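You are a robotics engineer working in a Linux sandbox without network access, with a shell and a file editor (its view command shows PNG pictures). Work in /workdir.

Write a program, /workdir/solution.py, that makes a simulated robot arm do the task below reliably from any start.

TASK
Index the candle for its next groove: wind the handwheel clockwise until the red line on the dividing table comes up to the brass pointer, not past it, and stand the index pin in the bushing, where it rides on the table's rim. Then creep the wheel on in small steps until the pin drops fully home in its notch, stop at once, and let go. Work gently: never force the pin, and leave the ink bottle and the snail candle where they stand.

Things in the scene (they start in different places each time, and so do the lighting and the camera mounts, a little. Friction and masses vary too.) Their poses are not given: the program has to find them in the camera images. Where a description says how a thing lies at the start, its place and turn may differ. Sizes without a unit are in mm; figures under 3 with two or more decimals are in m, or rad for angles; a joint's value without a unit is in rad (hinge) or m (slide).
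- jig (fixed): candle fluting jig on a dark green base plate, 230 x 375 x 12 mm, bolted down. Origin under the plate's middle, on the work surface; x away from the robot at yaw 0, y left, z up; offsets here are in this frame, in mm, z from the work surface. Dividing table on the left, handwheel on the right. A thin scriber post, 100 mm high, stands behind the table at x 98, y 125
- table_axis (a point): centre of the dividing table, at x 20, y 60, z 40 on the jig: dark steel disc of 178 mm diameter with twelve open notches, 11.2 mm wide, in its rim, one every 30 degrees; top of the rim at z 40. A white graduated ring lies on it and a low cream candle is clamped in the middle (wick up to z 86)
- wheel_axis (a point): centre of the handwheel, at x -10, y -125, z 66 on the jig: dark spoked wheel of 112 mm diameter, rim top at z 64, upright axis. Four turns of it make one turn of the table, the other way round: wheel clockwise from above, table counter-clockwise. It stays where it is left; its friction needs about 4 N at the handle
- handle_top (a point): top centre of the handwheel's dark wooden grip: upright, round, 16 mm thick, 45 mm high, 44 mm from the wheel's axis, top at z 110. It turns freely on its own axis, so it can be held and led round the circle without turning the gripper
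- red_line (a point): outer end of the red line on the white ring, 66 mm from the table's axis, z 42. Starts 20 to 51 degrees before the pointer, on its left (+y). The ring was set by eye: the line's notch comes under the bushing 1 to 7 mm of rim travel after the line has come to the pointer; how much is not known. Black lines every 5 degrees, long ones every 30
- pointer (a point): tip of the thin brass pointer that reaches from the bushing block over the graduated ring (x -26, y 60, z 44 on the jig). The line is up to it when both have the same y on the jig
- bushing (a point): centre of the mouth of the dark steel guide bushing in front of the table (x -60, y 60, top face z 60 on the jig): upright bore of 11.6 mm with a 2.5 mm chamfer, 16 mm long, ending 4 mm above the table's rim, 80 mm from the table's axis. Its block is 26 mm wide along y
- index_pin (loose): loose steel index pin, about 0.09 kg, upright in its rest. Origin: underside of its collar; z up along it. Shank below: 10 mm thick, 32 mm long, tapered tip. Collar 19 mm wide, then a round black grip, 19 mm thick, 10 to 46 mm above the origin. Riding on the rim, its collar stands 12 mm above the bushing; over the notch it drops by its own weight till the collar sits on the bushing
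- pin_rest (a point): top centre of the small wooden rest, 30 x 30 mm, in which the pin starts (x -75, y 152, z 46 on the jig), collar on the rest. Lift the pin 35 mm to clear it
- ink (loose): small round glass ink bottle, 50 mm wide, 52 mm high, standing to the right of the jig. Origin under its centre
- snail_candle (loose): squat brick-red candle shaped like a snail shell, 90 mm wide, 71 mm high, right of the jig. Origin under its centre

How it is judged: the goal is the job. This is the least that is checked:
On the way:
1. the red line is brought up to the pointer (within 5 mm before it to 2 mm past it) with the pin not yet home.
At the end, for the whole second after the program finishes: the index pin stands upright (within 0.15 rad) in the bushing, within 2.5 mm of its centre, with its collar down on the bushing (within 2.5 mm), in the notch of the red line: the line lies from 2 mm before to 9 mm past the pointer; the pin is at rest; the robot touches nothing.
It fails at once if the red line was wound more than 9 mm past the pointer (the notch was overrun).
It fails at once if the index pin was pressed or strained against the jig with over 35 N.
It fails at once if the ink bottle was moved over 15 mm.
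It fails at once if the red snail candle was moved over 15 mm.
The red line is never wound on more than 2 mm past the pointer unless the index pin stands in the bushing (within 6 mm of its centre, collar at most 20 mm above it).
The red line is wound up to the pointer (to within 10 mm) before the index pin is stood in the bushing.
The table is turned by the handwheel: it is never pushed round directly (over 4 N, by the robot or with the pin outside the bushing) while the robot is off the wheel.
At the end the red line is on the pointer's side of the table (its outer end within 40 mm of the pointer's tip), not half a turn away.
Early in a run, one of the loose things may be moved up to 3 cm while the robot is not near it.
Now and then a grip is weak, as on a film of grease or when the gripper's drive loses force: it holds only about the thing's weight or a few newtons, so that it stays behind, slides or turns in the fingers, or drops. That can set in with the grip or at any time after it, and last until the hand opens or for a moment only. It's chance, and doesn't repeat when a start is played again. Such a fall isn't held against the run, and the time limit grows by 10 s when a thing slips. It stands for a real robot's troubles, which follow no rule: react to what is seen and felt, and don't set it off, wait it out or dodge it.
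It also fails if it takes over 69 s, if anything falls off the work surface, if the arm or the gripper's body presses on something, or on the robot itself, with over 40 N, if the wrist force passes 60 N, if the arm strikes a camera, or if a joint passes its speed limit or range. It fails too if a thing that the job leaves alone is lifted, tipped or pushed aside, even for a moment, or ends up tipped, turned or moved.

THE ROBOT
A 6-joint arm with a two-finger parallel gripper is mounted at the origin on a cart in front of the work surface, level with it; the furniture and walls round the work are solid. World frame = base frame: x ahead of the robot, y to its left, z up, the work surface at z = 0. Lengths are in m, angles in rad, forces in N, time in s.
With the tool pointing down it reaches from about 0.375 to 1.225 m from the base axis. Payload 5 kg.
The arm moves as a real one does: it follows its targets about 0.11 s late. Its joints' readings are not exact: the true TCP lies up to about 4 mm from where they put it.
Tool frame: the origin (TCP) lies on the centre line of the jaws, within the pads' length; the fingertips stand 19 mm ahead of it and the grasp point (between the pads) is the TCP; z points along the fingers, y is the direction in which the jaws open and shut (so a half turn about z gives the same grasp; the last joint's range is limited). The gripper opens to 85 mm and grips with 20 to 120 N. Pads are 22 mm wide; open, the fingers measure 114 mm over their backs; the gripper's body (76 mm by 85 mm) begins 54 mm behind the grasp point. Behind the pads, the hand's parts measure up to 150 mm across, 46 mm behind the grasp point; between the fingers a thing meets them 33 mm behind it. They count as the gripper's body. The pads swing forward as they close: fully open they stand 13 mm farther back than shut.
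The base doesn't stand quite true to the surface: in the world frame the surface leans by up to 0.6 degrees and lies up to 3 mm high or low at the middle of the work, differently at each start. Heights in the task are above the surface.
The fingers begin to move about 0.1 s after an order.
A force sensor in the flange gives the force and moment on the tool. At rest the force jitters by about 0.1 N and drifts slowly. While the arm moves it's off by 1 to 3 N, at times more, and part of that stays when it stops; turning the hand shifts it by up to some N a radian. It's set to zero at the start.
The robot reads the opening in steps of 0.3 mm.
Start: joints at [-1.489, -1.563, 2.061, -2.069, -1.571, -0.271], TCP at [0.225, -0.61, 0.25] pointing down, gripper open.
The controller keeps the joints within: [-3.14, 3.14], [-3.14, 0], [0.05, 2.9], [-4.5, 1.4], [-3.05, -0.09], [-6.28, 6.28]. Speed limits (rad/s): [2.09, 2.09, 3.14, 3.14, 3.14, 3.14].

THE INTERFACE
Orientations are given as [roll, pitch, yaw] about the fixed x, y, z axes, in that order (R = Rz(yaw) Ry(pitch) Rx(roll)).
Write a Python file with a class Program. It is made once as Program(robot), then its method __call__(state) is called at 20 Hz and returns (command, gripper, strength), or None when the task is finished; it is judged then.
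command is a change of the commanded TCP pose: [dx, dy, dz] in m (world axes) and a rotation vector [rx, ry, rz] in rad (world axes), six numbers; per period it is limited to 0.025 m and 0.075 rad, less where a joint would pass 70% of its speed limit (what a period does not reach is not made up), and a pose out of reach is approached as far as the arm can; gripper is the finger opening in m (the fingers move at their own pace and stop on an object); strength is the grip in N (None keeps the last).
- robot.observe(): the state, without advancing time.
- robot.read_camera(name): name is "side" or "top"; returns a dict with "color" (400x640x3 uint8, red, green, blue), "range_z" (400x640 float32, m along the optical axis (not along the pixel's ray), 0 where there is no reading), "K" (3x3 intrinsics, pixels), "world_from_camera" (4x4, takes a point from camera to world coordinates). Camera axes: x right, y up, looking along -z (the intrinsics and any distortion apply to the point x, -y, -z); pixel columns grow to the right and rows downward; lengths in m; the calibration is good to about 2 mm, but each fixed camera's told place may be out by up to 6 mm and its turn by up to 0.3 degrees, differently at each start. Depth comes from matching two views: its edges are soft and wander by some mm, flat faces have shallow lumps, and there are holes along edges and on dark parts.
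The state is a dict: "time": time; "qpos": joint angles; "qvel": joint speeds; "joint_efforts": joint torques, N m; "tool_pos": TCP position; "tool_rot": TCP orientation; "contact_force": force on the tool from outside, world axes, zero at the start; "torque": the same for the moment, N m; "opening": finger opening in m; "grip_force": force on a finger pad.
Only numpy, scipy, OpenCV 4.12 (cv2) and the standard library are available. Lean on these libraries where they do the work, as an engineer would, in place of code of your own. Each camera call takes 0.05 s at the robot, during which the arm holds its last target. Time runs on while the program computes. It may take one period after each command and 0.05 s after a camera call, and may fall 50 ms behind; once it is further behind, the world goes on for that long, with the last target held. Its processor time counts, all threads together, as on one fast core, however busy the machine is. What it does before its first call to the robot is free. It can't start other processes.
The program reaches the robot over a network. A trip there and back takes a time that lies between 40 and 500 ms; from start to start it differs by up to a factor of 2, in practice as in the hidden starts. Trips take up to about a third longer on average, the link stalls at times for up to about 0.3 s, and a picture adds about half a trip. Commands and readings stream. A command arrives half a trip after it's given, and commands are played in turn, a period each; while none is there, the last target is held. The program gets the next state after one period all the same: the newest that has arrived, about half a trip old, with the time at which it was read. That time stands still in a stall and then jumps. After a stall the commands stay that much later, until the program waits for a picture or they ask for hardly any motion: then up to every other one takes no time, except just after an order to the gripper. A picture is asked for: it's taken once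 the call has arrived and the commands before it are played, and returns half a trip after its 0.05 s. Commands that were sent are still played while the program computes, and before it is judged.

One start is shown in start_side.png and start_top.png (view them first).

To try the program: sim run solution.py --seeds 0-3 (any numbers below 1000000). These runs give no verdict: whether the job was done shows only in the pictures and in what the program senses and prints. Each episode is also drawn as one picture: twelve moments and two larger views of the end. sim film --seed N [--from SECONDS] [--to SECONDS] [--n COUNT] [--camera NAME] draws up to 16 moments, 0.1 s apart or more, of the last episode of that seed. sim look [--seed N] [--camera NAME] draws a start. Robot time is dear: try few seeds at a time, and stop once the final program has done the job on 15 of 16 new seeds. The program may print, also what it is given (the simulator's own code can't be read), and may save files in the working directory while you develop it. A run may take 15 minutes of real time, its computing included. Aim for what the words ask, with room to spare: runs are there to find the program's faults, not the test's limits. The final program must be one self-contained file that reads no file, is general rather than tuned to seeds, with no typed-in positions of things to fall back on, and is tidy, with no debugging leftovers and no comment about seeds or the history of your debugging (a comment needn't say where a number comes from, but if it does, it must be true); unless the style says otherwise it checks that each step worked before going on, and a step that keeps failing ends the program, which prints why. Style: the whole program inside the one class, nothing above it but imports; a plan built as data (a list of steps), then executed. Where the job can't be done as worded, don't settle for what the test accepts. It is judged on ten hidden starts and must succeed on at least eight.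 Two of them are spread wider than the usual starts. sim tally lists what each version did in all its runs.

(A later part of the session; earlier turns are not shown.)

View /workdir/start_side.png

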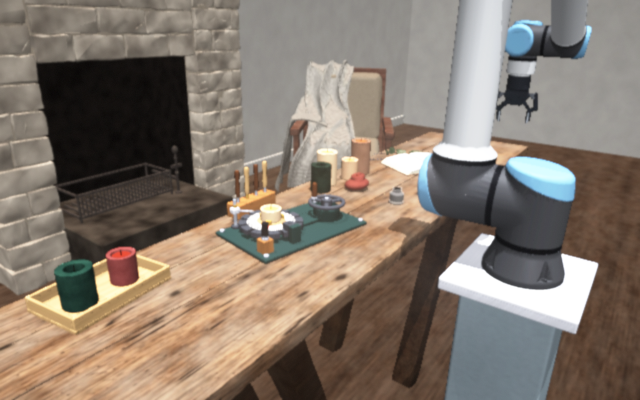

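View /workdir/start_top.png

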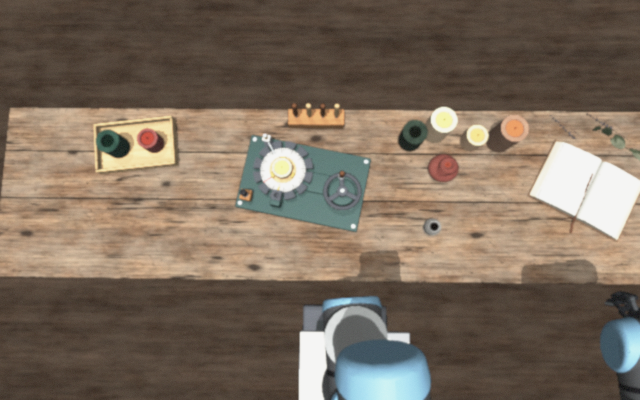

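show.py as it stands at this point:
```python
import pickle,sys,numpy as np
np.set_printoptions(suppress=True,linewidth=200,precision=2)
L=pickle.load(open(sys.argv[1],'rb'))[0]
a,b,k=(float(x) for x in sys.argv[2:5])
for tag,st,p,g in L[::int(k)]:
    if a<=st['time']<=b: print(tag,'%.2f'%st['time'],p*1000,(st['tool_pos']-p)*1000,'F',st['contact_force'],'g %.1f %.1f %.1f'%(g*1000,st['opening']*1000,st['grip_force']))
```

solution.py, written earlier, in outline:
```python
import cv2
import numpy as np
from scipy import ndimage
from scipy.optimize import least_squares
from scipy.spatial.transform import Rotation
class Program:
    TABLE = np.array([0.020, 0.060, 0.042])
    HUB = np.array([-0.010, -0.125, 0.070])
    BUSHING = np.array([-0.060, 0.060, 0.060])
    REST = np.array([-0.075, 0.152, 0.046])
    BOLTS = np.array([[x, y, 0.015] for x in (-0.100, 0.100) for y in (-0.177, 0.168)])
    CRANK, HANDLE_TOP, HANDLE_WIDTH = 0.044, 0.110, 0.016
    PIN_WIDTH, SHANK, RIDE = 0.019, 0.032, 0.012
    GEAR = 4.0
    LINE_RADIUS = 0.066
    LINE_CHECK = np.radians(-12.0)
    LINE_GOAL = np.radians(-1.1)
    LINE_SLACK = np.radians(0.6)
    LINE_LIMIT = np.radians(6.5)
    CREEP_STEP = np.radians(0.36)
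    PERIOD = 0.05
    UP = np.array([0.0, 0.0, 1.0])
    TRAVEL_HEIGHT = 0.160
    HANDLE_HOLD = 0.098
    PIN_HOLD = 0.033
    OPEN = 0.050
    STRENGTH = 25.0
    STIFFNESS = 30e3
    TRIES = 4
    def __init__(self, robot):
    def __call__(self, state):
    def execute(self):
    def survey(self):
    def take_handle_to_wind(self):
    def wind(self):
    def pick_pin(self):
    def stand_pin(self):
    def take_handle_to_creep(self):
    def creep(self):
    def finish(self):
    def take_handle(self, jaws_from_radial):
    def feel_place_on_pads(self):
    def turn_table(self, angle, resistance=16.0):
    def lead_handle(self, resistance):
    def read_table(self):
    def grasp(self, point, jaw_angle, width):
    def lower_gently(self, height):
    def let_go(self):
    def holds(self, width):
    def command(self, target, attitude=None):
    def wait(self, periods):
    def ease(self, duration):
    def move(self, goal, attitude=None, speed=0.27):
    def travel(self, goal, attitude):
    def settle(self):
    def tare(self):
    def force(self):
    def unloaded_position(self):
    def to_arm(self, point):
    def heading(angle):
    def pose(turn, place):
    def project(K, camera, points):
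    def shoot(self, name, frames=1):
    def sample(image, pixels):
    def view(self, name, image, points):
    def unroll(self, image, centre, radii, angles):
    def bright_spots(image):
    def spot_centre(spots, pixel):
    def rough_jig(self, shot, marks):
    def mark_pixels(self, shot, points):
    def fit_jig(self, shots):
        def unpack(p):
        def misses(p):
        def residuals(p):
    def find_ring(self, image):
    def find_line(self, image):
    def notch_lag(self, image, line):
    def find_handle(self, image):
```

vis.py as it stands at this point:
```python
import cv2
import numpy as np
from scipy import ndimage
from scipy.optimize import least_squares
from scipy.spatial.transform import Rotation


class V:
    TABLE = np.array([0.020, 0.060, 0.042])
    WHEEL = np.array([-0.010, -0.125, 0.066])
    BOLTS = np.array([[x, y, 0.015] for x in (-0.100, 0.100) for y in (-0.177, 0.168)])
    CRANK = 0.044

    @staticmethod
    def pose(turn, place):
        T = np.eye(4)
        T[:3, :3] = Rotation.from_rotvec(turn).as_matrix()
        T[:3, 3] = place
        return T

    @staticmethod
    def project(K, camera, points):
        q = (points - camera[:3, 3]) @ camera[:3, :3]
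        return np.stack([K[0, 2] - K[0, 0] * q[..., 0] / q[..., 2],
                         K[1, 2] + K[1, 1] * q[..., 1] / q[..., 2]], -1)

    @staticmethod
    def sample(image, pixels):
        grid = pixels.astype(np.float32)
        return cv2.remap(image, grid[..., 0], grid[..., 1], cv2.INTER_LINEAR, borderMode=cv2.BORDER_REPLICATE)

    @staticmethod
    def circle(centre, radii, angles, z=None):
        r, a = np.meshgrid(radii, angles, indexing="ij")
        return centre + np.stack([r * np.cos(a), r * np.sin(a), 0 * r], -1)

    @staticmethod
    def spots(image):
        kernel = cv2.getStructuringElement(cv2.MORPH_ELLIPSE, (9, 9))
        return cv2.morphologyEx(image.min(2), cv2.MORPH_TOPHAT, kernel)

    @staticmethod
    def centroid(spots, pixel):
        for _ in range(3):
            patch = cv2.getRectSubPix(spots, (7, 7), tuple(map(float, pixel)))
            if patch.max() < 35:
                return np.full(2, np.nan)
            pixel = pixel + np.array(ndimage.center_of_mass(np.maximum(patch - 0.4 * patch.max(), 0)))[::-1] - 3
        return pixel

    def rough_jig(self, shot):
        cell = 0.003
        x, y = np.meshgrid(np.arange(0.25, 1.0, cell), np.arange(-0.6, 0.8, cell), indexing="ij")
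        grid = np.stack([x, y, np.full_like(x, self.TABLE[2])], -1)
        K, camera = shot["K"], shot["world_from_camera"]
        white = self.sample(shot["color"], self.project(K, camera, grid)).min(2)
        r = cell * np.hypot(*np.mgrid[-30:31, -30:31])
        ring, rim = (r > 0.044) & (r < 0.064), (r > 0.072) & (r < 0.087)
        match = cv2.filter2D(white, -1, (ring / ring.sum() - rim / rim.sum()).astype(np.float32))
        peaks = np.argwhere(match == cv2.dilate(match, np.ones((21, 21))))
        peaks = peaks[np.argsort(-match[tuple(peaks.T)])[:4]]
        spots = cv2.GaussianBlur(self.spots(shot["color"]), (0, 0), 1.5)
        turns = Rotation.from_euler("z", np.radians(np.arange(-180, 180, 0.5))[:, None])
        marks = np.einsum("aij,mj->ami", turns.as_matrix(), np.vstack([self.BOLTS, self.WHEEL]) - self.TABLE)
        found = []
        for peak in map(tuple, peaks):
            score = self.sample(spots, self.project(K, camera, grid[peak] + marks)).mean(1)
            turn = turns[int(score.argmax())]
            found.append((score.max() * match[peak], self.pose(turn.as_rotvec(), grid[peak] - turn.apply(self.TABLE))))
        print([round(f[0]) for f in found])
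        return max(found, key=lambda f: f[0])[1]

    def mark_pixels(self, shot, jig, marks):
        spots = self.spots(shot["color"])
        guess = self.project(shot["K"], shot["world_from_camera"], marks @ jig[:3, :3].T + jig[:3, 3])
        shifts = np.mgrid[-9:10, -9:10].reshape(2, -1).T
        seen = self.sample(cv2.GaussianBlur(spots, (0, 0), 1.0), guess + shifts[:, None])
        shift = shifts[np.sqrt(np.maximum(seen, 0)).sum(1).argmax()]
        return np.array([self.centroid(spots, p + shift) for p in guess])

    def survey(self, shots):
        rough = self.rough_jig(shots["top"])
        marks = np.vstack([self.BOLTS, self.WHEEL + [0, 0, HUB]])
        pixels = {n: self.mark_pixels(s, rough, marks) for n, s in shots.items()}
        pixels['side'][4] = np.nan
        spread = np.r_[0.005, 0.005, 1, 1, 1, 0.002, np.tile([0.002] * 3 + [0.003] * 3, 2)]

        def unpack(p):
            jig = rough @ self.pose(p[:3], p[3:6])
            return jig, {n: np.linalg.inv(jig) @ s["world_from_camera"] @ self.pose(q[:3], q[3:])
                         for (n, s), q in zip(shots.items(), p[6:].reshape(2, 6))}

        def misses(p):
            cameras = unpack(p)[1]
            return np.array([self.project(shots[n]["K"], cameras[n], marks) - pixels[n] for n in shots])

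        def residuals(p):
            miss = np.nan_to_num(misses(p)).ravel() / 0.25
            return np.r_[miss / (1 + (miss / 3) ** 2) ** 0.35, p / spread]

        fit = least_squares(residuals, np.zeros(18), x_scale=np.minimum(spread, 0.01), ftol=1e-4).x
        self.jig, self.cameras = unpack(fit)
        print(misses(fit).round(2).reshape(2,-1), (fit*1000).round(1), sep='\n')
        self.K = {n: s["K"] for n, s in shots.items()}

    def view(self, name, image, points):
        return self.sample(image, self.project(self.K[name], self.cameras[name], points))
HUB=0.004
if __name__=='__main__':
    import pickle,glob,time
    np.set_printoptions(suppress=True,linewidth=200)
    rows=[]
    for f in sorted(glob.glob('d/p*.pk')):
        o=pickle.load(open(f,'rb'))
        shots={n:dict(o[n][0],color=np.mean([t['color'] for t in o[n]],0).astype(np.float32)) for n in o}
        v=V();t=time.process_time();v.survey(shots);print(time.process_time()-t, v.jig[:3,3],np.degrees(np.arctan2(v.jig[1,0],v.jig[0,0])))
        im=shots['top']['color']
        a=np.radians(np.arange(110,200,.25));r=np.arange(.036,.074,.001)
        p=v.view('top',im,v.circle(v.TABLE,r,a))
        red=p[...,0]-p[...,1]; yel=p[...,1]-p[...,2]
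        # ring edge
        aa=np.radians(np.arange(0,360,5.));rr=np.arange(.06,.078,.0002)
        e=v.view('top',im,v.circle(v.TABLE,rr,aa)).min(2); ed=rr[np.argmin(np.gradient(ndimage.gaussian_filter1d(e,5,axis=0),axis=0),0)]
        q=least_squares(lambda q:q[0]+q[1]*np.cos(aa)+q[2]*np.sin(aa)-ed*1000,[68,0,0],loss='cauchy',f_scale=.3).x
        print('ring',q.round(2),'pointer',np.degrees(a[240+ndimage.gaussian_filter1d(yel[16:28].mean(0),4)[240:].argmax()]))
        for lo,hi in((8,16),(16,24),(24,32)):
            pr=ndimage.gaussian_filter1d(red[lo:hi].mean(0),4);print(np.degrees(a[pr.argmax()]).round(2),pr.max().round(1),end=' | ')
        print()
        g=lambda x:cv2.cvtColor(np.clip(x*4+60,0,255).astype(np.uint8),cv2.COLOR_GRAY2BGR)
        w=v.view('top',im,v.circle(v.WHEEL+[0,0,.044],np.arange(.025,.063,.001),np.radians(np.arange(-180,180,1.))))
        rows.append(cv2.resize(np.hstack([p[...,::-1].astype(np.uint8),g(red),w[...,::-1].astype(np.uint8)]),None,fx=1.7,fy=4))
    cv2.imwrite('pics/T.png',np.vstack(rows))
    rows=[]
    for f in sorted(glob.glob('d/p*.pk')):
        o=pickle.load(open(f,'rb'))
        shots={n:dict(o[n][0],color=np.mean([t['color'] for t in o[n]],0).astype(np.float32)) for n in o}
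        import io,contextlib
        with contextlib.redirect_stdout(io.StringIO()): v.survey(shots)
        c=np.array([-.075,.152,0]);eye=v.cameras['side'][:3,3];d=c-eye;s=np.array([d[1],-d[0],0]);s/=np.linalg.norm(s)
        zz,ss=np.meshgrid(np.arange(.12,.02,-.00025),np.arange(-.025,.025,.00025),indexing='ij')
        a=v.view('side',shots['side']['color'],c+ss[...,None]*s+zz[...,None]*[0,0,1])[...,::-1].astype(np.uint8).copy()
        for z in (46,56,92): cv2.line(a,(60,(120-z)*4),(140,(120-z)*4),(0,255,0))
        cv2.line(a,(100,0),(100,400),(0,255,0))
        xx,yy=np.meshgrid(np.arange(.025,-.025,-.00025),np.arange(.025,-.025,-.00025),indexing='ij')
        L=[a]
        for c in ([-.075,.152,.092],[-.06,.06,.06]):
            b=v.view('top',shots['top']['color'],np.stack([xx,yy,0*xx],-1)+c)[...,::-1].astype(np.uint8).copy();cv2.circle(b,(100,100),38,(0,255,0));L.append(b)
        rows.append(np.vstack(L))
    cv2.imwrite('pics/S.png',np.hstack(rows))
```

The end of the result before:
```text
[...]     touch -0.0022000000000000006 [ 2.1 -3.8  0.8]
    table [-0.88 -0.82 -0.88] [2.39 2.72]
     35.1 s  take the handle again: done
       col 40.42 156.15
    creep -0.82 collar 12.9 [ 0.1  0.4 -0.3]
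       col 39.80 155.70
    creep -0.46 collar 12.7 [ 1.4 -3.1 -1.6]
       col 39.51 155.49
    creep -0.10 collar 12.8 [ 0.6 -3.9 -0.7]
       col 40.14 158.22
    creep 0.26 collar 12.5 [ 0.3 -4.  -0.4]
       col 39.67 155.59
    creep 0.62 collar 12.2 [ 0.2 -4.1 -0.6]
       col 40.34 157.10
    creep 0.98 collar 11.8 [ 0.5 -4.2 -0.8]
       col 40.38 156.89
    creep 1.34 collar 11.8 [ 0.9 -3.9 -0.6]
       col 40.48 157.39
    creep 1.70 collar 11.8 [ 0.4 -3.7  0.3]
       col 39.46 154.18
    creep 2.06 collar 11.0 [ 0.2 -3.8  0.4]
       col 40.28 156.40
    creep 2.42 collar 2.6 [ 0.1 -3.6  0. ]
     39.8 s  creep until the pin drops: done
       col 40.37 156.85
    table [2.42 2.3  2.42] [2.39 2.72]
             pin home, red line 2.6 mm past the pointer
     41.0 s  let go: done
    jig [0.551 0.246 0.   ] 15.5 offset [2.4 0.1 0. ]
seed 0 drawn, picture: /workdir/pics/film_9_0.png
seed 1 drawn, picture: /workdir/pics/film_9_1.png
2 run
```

View /workdir/pics/film_9_0.png

```bash
cd /workdir; cat > pins.py <<'E'
import pickle,sys,cv2,numpy as np
from solution import Program
rows=[]
for f in sys.argv[1:]:
    L,ims,v=pickle.load(open('d/r_%s.pk'%f,'rb'));s=Program.__new__(Program);s.__dict__.update(v)
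    side=[(t,c['color']) for t,n,c in ims if n=='side'][2:]
    side=side[:4]+side[-4:] if len(side)>8 else side
    R=[]
    for i,(t,im) in enumerate(side):
        c=(s.REST if i<2 else s.BUSHING)*[1,1,0];d=c-s.cameras['side'][:3,3];a=np.array([d[1],-d[0],0]);a/=np.linalg.norm(a)
        zz,ss=np.meshgrid(np.arange(.16,.03,-.00025),np.arange(-.028,.028,.00025),indexing='ij')
        a=s.view('side',im,c+ss[...,None]*a+zz[...,None]*[0,0,1])[...,::-1].copy()
        for z in (46,60,72,102): cv2.line(a,(0,(160-z)*4),(40,(160-z)*4),(0,255,0))
        cv2.putText(a,'%.1f'%t,(5,20),0,.6,(0,255,255));R.append(a)
    R+=[R[0]*0]*(8-len(R))
    rows.append(np.hstack(R))
cv2.imwrite('pics/S.png',np.vstack(rows))
E
python3 pins.py 9bd8f4 a157df; python3 show.py d/r_9bd8f4.pk 14.5 33 3
```

View /workdir/pics/S.png

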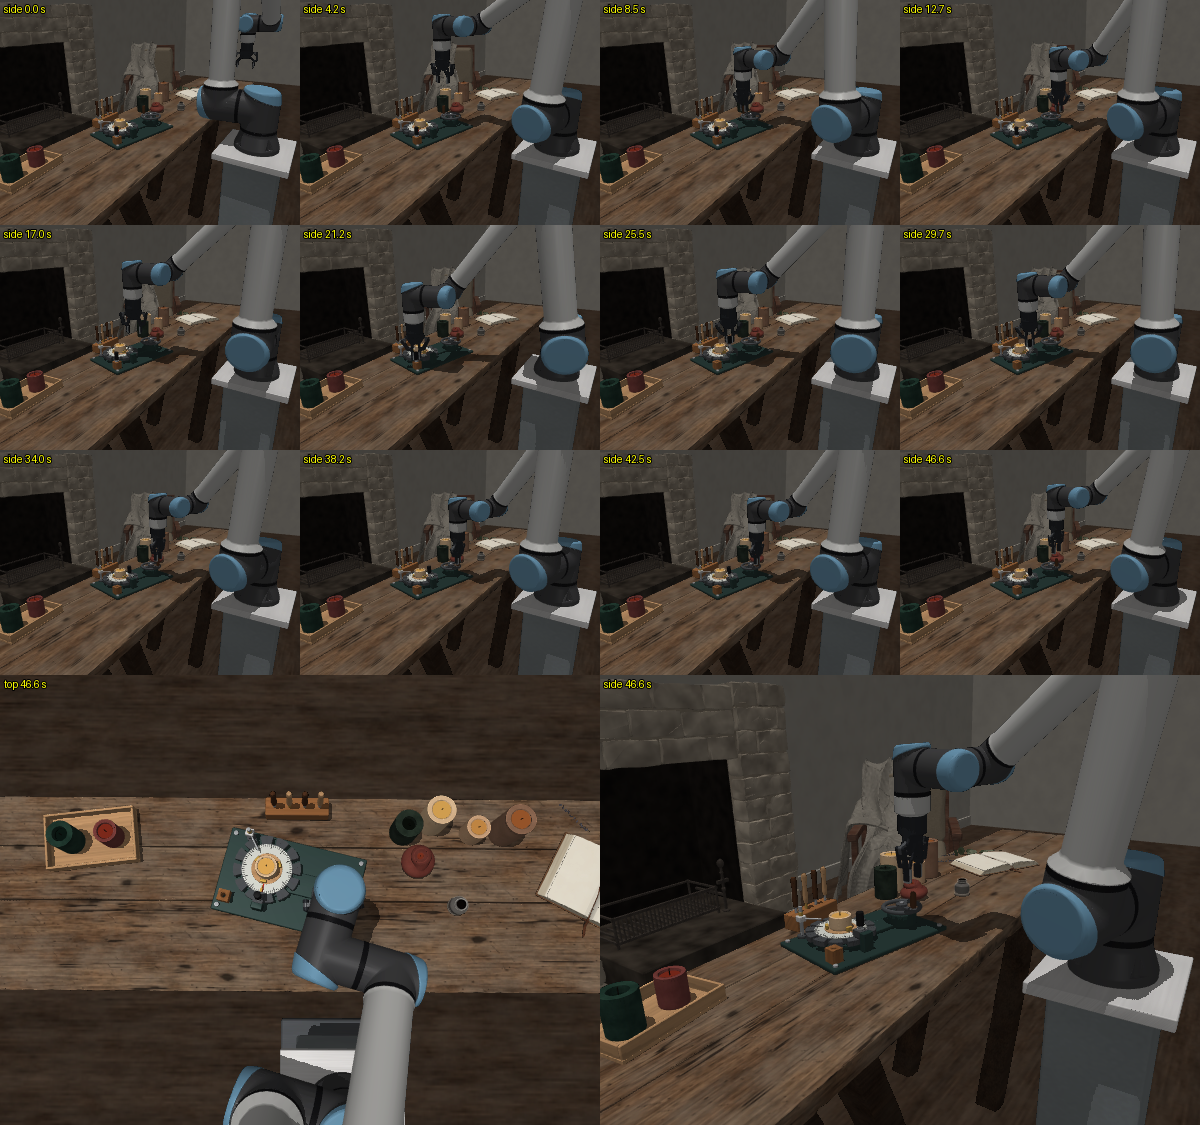

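```text
 14.50 [497.79  23.84  98.68] [ 0.09 -1.1   0.01] F [-1.56 -3.68  1.08] g 0.0 15.5 25.6
 14.64 [497.77  23.84  98.7 ] [ 0.03 -0.28  0.01] F [-1.15 -4.46 -0.37] g 0.0 15.5 25.5
 15.11 [497.77  23.84  98.7 ] [ 0.01 -0.19  0.02] F [-0.19 -3.98 -1.24] g 50.0 15.5 25.4
 15.26 [497.77  23.84  98.7 ] [ 0.   -0.01  0.  ] F [-0.26 -0.56 -0.3 ] g 50.0 35.1 0.0
 15.40 [497.77  23.84 111.34] [ -0.06   0.01 -12.48] F [-0.13 -0.53 -0.69] g 50.0 50.0 0.0
 15.55 [497.77  23.84 138.82] [ -0.29   0.06 -31.26] F [-0.3  -1.08 -2.66] g 50.0 50.0 0.0
 15.70 [497.77  23.84 158.5 ] [  0.03  -0.02 -26.8 ] F [ 0.07  0.16 -0.28] g 50.0 50.0 0.0
 15.85 [497.77  23.84 160.  ] [ 0.38 -0.1  -6.12] F [0.14 0.39 0.63] g 50.0 50.0 0.0
 16.01 [497.77  23.84 160.  ] [ 0.19 -0.04 -0.21] F [-0.17  0.53 -0.31] g 50.0 50.0 0.0
 16.31 [502.17  33.08 160.  ] [-4.26 -8.96  0.  ] F [-0.43 -1.02 -0.62] g 50.0 50.0 0.0
 16.40 [513.75  60.29 160.  ] [-14.3  -32.97  -0.02] F [-1.91 -1.91 -0.21] g 50.0 50.0 0.0
 16.62 [528.23 103.36 160.  ] [-17.79 -51.35   0.02] F [-1.97 -2.41 -1.12] g 50.0 50.0 0.0
 16.77 [540.54 157.39 160.  ] [-17.11 -70.09   0.12] F [-2.94 -0.65  0.1 ] g 50.0 50.0 0.0
 16.90 [547.21 214.43 160.  ] [-11.75 -83.15   0.16] F [-0.34  0.71 -0.27] g 50.0 50.0 0.0
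 17.07 [548.13 264.69 160.  ] [ -2.54 -71.17   0.17] F [-3.95 -1.28 -0.17] g 50.0 50.0 0.0
 17.22 [546.21 299.04 160.  ] [  2.2  -52.43   0.12] F [-4.99  1.32 -1.48] g 50.0 50.0 0.0
 17.36 [545.03 311.22 160.  ] [  2.24 -25.95   0.08] F [-7.28  1.4  -0.92] g 50.0 50.0 0.0
 17.51 [545.03 311.22 160.  ] [ 0.43 -4.3   0.04] F [-6.97  2.27 -1.47] g 50.0 50.0 0.0
 17.66 [545.03 311.22 158.99] [-0.   -0.24  1.  ] F [-7.48  1.37 -0.63] g 43.0 50.0 0.0
 17.82 [545.03 311.22 144.87] [ 0.06  0.02 14.68] F [-7.47  0.75  0.35] g 43.0 50.0 0.0
 17.96 [545.03 311.22 119.82] [ 0.29  0.09 31.7 ] F [-7.72  2.45  2.06] g 43.0 43.0 0.0
 18.11 [545.03 311.22  94.77] [ 0.27  0.08 35.73] F [-7.58  1.44  0.07] g 43.0 43.0 0.0
 18.27 [545.03 311.22  80.66] [ 0.09  0.01 22.9 ] F [-7.1   0.96 -1.13] g 43.0 43.0 0.0
 18.38 [545.03 311.22  79.65] [-0.08 -0.05  9.33] F [-6.62  1.95  0.47] g 43.0 43.0 0.0
 18.57 [545.03 311.22  79.65] [-0.17 -0.07  0.26] F [-7.22  1.57  0.34] g 43.0 43.0 0.0
 18.71 [545.03 311.22  79.65] [-0.02 -0.01 -0.01] F [-7.04  1.57  0.42] g 43.0 43.0 0.0
 18.86 [545.03 311.22  79.65] [ 0.   -0.01 -0.  ] F [-7.11  1.58  0.36] g 43.0 43.0 0.0
 19.02 [545.03 311.22  79.65] [ 0.01 -0.01  0.01] F [ 0.03 -0.41 -0.17] g 40.6 43.0 0.0
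 19.16 [545.03 311.22  79.65] [0. 0. 0.] F [-0.1  -0.15 -0.14] g 38.2 41.3 0.0
 19.31 [545.03 311.22  79.65] [ 0.01 -0.    0.01] F [ 0.1  -0.21 -0.22] g 35.8 39.2 0.0
 19.47 [545.03 311.22  79.65] [-0. -0. -0.] F [-0.33 -0.25 -0.09] g 33.4 36.7 0.0
 19.61 [545.03 311.22  79.65] [ 0.01 -0.    0.  ] F [ 0.03 -0.07 -0.38] g 31.0 34.3 0.0
 19.77 [545.03 311.22  79.65] [ 0.01 -0.01  0.01] F [ 0.23 -0.12 -0.2 ] g 28.6 31.8 0.0
 19.91 [545.03 311.22  79.65] [ 0. -0.  0.] F [ 0.01 -0.19 -0.31] g 26.2 29.4 0.0
 20.06 [545.03 311.22  79.65] [ 0.   -0.01 -0.  ] F [ 0.35 -0.39 -0.02] g 23.8 26.9 0.0
 20.22 [545.03 311.22  79.65] [ 0.01 -0.    0.01] F [-0.04 -0.16 -0.03] g 21.4 24.8 0.0
 20.36 [545.03 311.22  79.65] [ 0.01 -0.    0.01] F [-0.05  0.27 -0.09] g 19.0 22.3 0.0
 20.51 [545.03 311.22  79.65] [-0.   -0.01  0.  ] F [ 0.21 -0.   -0.34] g 16.6 19.9 0.0
 20.67 [545.03 311.22  79.65] [0.03 0.   0.06] F [-0.69 -0.35  1.54] g 20.0 18.2 24.6
 20.81 [545.03 311.22  79.65] [ 0.04 -0.    0.06] F [-0.93 -0.49  1.33] g 15.5 18.2 24.6
 20.97 [545.03 311.22  79.67] [0.05 0.   0.05] F [-0.86 -0.67  1.48] g 0.0 18.2 24.7
 21.11 [545.04 311.21  79.74] [ 0.03  0.01 -0.01] F [-0.65 -0.76  1.65] g 0.0 18.2 24.7
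 21.27 [545.05 311.2   79.75] [ 0.01  0.01 -0.  ] F [-0.02 -0.11  0.02] g 0.0 18.2 24.5
 21.42 [545.05 311.2   79.74] [ 0.   -0.01  0.02] F [-0.18 -0.1  -0.41] g 0.0 18.2 24.5
 21.56 [545.06 311.19  80.  ] [ 0.01 -0.01 -0.24] F [-0.03 -0.27  0.16] g 0.0 18.2 24.5
 21.72 [545.05 311.19  83.82] [-0.04 -0.02 -3.98] F [ 0.47 -0.05 -1.3 ] g 0.0 18.2 24.4
 21.87 [545.05 311.19  91.59] [-0.13 -0.04 -9.41] F [ 0.45 -0.15 -0.98] g 0.0 18.2 24.4
 22.00 [545.05 311.19 102.04] [ -0.12  -0.04 -14.37] F [-0.47  0.23 -1.41] g 0.0 18.2 24.4
 22.15 [545.05 311.19 113.44] [ -0.09  -0.03 -16.51] F [-0.26 -0.02 -2.79] g 0.0 18.2 24.4
 22.15 [545.05 311.19 123.89] [ -0.09  -0.03 -26.96] F [-0.26 -0.02 -2.79] g 0.0 18.2 24.4
 22.47 [545.05 311.19 131.66] [ -0.05  -0.02 -17.67] F [-0.55  0.07 -3.03] g 0.0 18.2 24.4
 22.61 [545.05 311.19 135.48] [ -0.09  -0.03 -13.62] F [-1.45 -0.35 -1.35] g 0.0 18.2 24.4
 22.76 [545.05 311.19 135.74] [ 0.01  0.01 -5.65] F [-0.59  0.01 -1.05] g 0.0 18.2 24.4
 22.92 [545.05 311.19 135.74] [ 0.03  0.01 -0.91] F [-0.02  0.01 -1.22] g 0.0 18.2 24.4
 23.21 [545.05 309.68 135.74] [-0.04  1.48 -0.05] F [ 0.14 -0.3  -1.91] g 0.0 18.2 24.4
 23.37 [544.99 302.05 135.74] [ 0.01  7.59 -0.06] F [ 0.38  0.72 -1.14] g 0.0 18.2 24.4
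 23.52 [544.66 289.05 135.74] [ 0.28 13.87 -0.07] F [-0.26  1.83 -1.78] g 0.0 18.2 24.4
 23.67 [543.81 272.65 135.74] [ 0.85 18.08 -0.05] F [-1.89  0.82 -2.  ] g 0.0 18.2 24.4
 23.81 [542.39 255.22 135.74] [ 1.58 20.58 -0.05] F [ 1.1   0.75 -1.77] g 0.0 18.2 24.4
 23.96 [540.59 239.23 135.74] [ 2.09 19.69 -0.06] F [ 1.54  0.24 -1.77] g 0.0 18.2 24.4
 24.06 [538.87 226.85 135.74] [ 2.75 21.44 -0.05] F [-0.44  0.5  -2.65] g 0.0 18.2 24.4
 24.06 [537.74 219.69 135.74] [ 3.88 28.6  -0.05] F [-0.44  0.5  -2.65] g 0.0 18.2 24.4
 24.41 [537.51 218.28 135.74] [ 1.78 11.6  -0.04] F [-0.03  1.15 -1.22] g 0.0 18.2 24.4
 24.50 [537.51 218.28 135.74] [ 1.16  7.57 -0.06] F [-0.28 -0.39 -1.74] g 0.0 18.2 24.4
 24.71 [537.51 218.28 135.74] [ 0.03  0.62 -0.08] F [-0.46 -0.14 -1.58] g 0.0 18.2 24.4
 25.07 [537.51 218.28 133.58] [-0.05 -0.    2.07] F [-0.04  0.69 -1.28] g 0.0 18.2 24.4
 25.22 [537.51 218.28 129.76] [-0.   0.   4.4] F [ 0.16 -0.27 -0.67] g 0.0 18.2 24.4
 25.37 [537.51 218.28 128.74] [-0.06 -0.01  1.92] F [-0.22 -0.12 -1.01] g 0.0 18.2 24.4
 25.52 [537.51 218.28 128.74] [-0.11 -0.02  0.06] F [ 0.29 -0.21 -1.28] g 0.0 18.2 24.4
 25.67 [537.51 218.28 128.74] [-0.06 -0.01 -0.06] F [ 0.27 -0.31 -0.88] g 0.0 18.2 24.4
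 25.78 [537.49 218.28 128.44] [-0.04 -0.01  0.24] F [0.18 0.45 0.07] g 0.0 18.2 24.4
 25.78 [537.47 218.28 127.54] [-0.02 -0.01  1.14] F [0.18 0.45 0.07] g 0.0 18.2 24.4
 26.12 [537.46 218.28 127.15] [-0.   -0.    1.36] F [ 0.06 -0.02  0.04] g 0.0 18.2 24.4
 26.27 [537.44 218.28 126.51] [-0.01 -0.    1.25] F [-0.28 -0.15 -0.24] g 0.0 18.2 24.4
 26.43 [537.42 218.27 125.72] [-0.02 -0.    1.33] F [-0.28 -0.34 -0.6 ] g 0.0 18.2 24.4
 26.57 [537.4  218.27 125.23] [-0.01  0.    1.21] F [-0.36 -0.26 -0.17] g 0.0 18.2 24.4
 26.73 [537.38 218.27 124.44] [-0.02 -0.01  1.2 ] F [-0.25 -0.09 -0.16] g 0.0 18.2 24.4
 26.86 [537.35 218.25 123.78] [-0.    0.    1.35] F [-0.63 -0.09 -0.24] g 0.0 18.2 24.4
 26.92 [537.34 218.25 123.34] [ 0.01 -0.    1.5 ] F [-0.29 -0.08 -0.46] g 0.0 18.2 24.4
 27.17 [537.33 218.25 123.34] [-0.05 -0.    0.4 ] F [-0.23 -0.1  -0.5 ] g 0.0 18.2 24.4
 27.31 [537.3  218.25 122.44] [-0.02 -0.    0.95] F [-0.06 -0.07 -0.65] g 0.0 18.2 24.4
 27.47 [537.29 218.25 121.65] [-0.02 -0.    1.31] F [-0.14  0.28 -0.05] g 0.0 18.2 24.4
 27.62 [537.26 218.25 120.86] [-0.03 -0.01  1.2 ] F [-0.02  0.05  0.05] g 0.0 18.2 24.4
 27.77 [537.23 218.25 120.09] [-0.01 -0.01  1.26] F [-0.37  0.13 -0.37] g 0.0 18.2 24.4
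 27.92 [537.21 218.25 119.27] [-0.02 -0.01  1.27] F [-0.16 -0.04 -0.13] g 0.0 18.2 24.4
 28.07 [537.18 218.25 118.54] [-0.01 -0.01  1.25] F [-0.13 -0.09 -0.24] g 0.0 18.2 24.4
 28.22 [537.16 218.25 117.72] [-0.02 -0.01  1.27] F [-0.66  0.52 -0.25] g 0.0 18.2 24.4
 28.37 [537.13 218.25 117.04] [-0.01 -0.01  1.2 ] F [-0.54  0.18 -0.04] g 0.0 18.2 24.4
 28.42 [537.11 218.25 116.46] [ 0.01 -0.01  1.5 ] F [-0.73  0.42  0.39] g 0.0 18.2 24.4
 28.42 [537.1  218.25 116.46] [ 0.02 -0.01  1.5 ] F [-0.73  0.42  0.39] g 0.0 18.2 24.4
 28.82 [537.07 218.25 115.86] [-0.02 -0.01  0.69] F [-0.51  0.25 -0.42] g 0.0 18.2 24.4
 28.98 [537.05 218.25 114.96] [-0.01  0.    1.28] F [ 0.12  0.75 -0.26] g 0.0 18.2 24.4
 29.12 [537.04 218.25 114.28] [-0.03 -0.01  1.15] F [0.3  0.22 0.01] g 0.0 18.2 24.4
 29.27 [537.01 218.24 113.38] [-0.02  0.01  1.3 ] F [-0.05 -0.01 -0.08] g 0.0 18.2 24.4
 29.42 [536.99 218.24 112.73] [-0.    0.    1.18] F [ 0.08 -0.03  0.15] g 0.0 18.2 24.4
 29.57 [536.97 218.24 111.83] [-0.03 -0.01  1.25] F [-0.5   0.03 -0.43] g 0.0 18.2 24.4
 29.72 [536.94 218.24 111.08] [-0.01 -0.01  1.27] F [-0.22  0.02 -0.61] g 0.0 18.2 24.4
 29.87 [536.92 218.25 110.27] [-0.02 -0.01  1.25] F [-0.28  0.27 -0.25] g 0.0 18.2 24.4
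 30.02 [536.89 218.25 109.46] [-0.02 -0.02  1.24] F [-0.27  0.62 -0.01] g 0.0 18.2 24.4
 30.15 [536.87 218.24 108.71] [-0.02 -0.01  1.33] F [-0.43 -0.07  0.15] g 0.0 18.2 24.4
 30.15 [536.85 218.24 108.53] [ 0.  -0.   1.5] F [-0.43 -0.07  0.15] g 0.0 18.2 24.4
 30.48 [536.83 218.24 107.93] [-0.02 -0.02  0.67] F [-0.11  0.14 -0.5 ] g 0.0 18.2 24.4
 30.62 [536.81 218.23 107.03] [-0.02  0.    1.09] F [-0.22 -0.23 -0.3 ] g 0.0 18.2 24.4
 30.77 [536.81 218.23 107.03] [-0.05 -0.01  0.25] F [ 0.18  0.53 -0.22] g 50.0 18.2 24.4
 30.93 [536.81 218.23 107.03] [-0.06 -0.02 -0.04] F [-0.03  0.09  0.38] g 50.0 18.8 6.7
 31.07 [536.81 218.23 107.03] [-0.   -0.01 -0.  ] F [0.15 0.13 1.18] g 50.0 38.9 0.0
 31.22 [536.81 218.23 117.95] [ -0.01  -0.01 -10.87] F [0.16 0.03 0.85] g 50.0 50.0 0.0
 31.36 [536.81 218.23 141.7 ] [ -0.26  -0.05 -29.39] F [-0.44  0.23 -1.29] g 50.0 50.0 0.0
 31.52 [536.81 218.23 158.7 ] [ -0.05  -0.02 -25.75] F [-1.09  0.15  0.99] g 50.0 50.0 0.0
 31.68 [536.81 218.23 160.  ] [ 0.29  0.05 -5.97] F [0.43 0.48 0.95] g 50.0 50.0 0.0
 31.82 [536.81 218.23 160.  ] [ 0.22  0.03 -0.33] F [0.31 0.23 0.44] g 50.0 50.0 0.0
 31.82 [536.7  210.81 160.  ] [ 0.32  7.45 -0.33] F [0.31 0.23 0.44] g 50.0 50.0 0.0
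 32.12 [535.85 189.8  160.  ] [ 0.98 28.11  0.02] F [-0.14  1.02  0.35] g 50.0 50.0 0.0
 32.27 [533.05 158.65 160.  ] [ 3.67 52.81  0.02] F [-0.3   0.97 -0.26] g 50.0 50.0 0.0
 32.42 [527.39 122.41 160.  ] [ 8.6  69.95  0.03] F [-2.02  0.62  1.26] g 50.0 50.0 0.0
 32.56 [519.13  86.63 160.  ] [14.59 77.94  0.03] F [-2.83  0.96  0.61] g 50.0 50.0 0.0
 32.73 [509.88  56.3  160.  ] [18.1  69.    0.06] F [-2.32 -1.07  2.  ] g 50.0 50.0 0.0
 32.88 [502.05  35.04 160.  ] [17.95 54.69  0.07] F [-4.21 -4.14 -1.24] g 50.0 50.0 0.0
```

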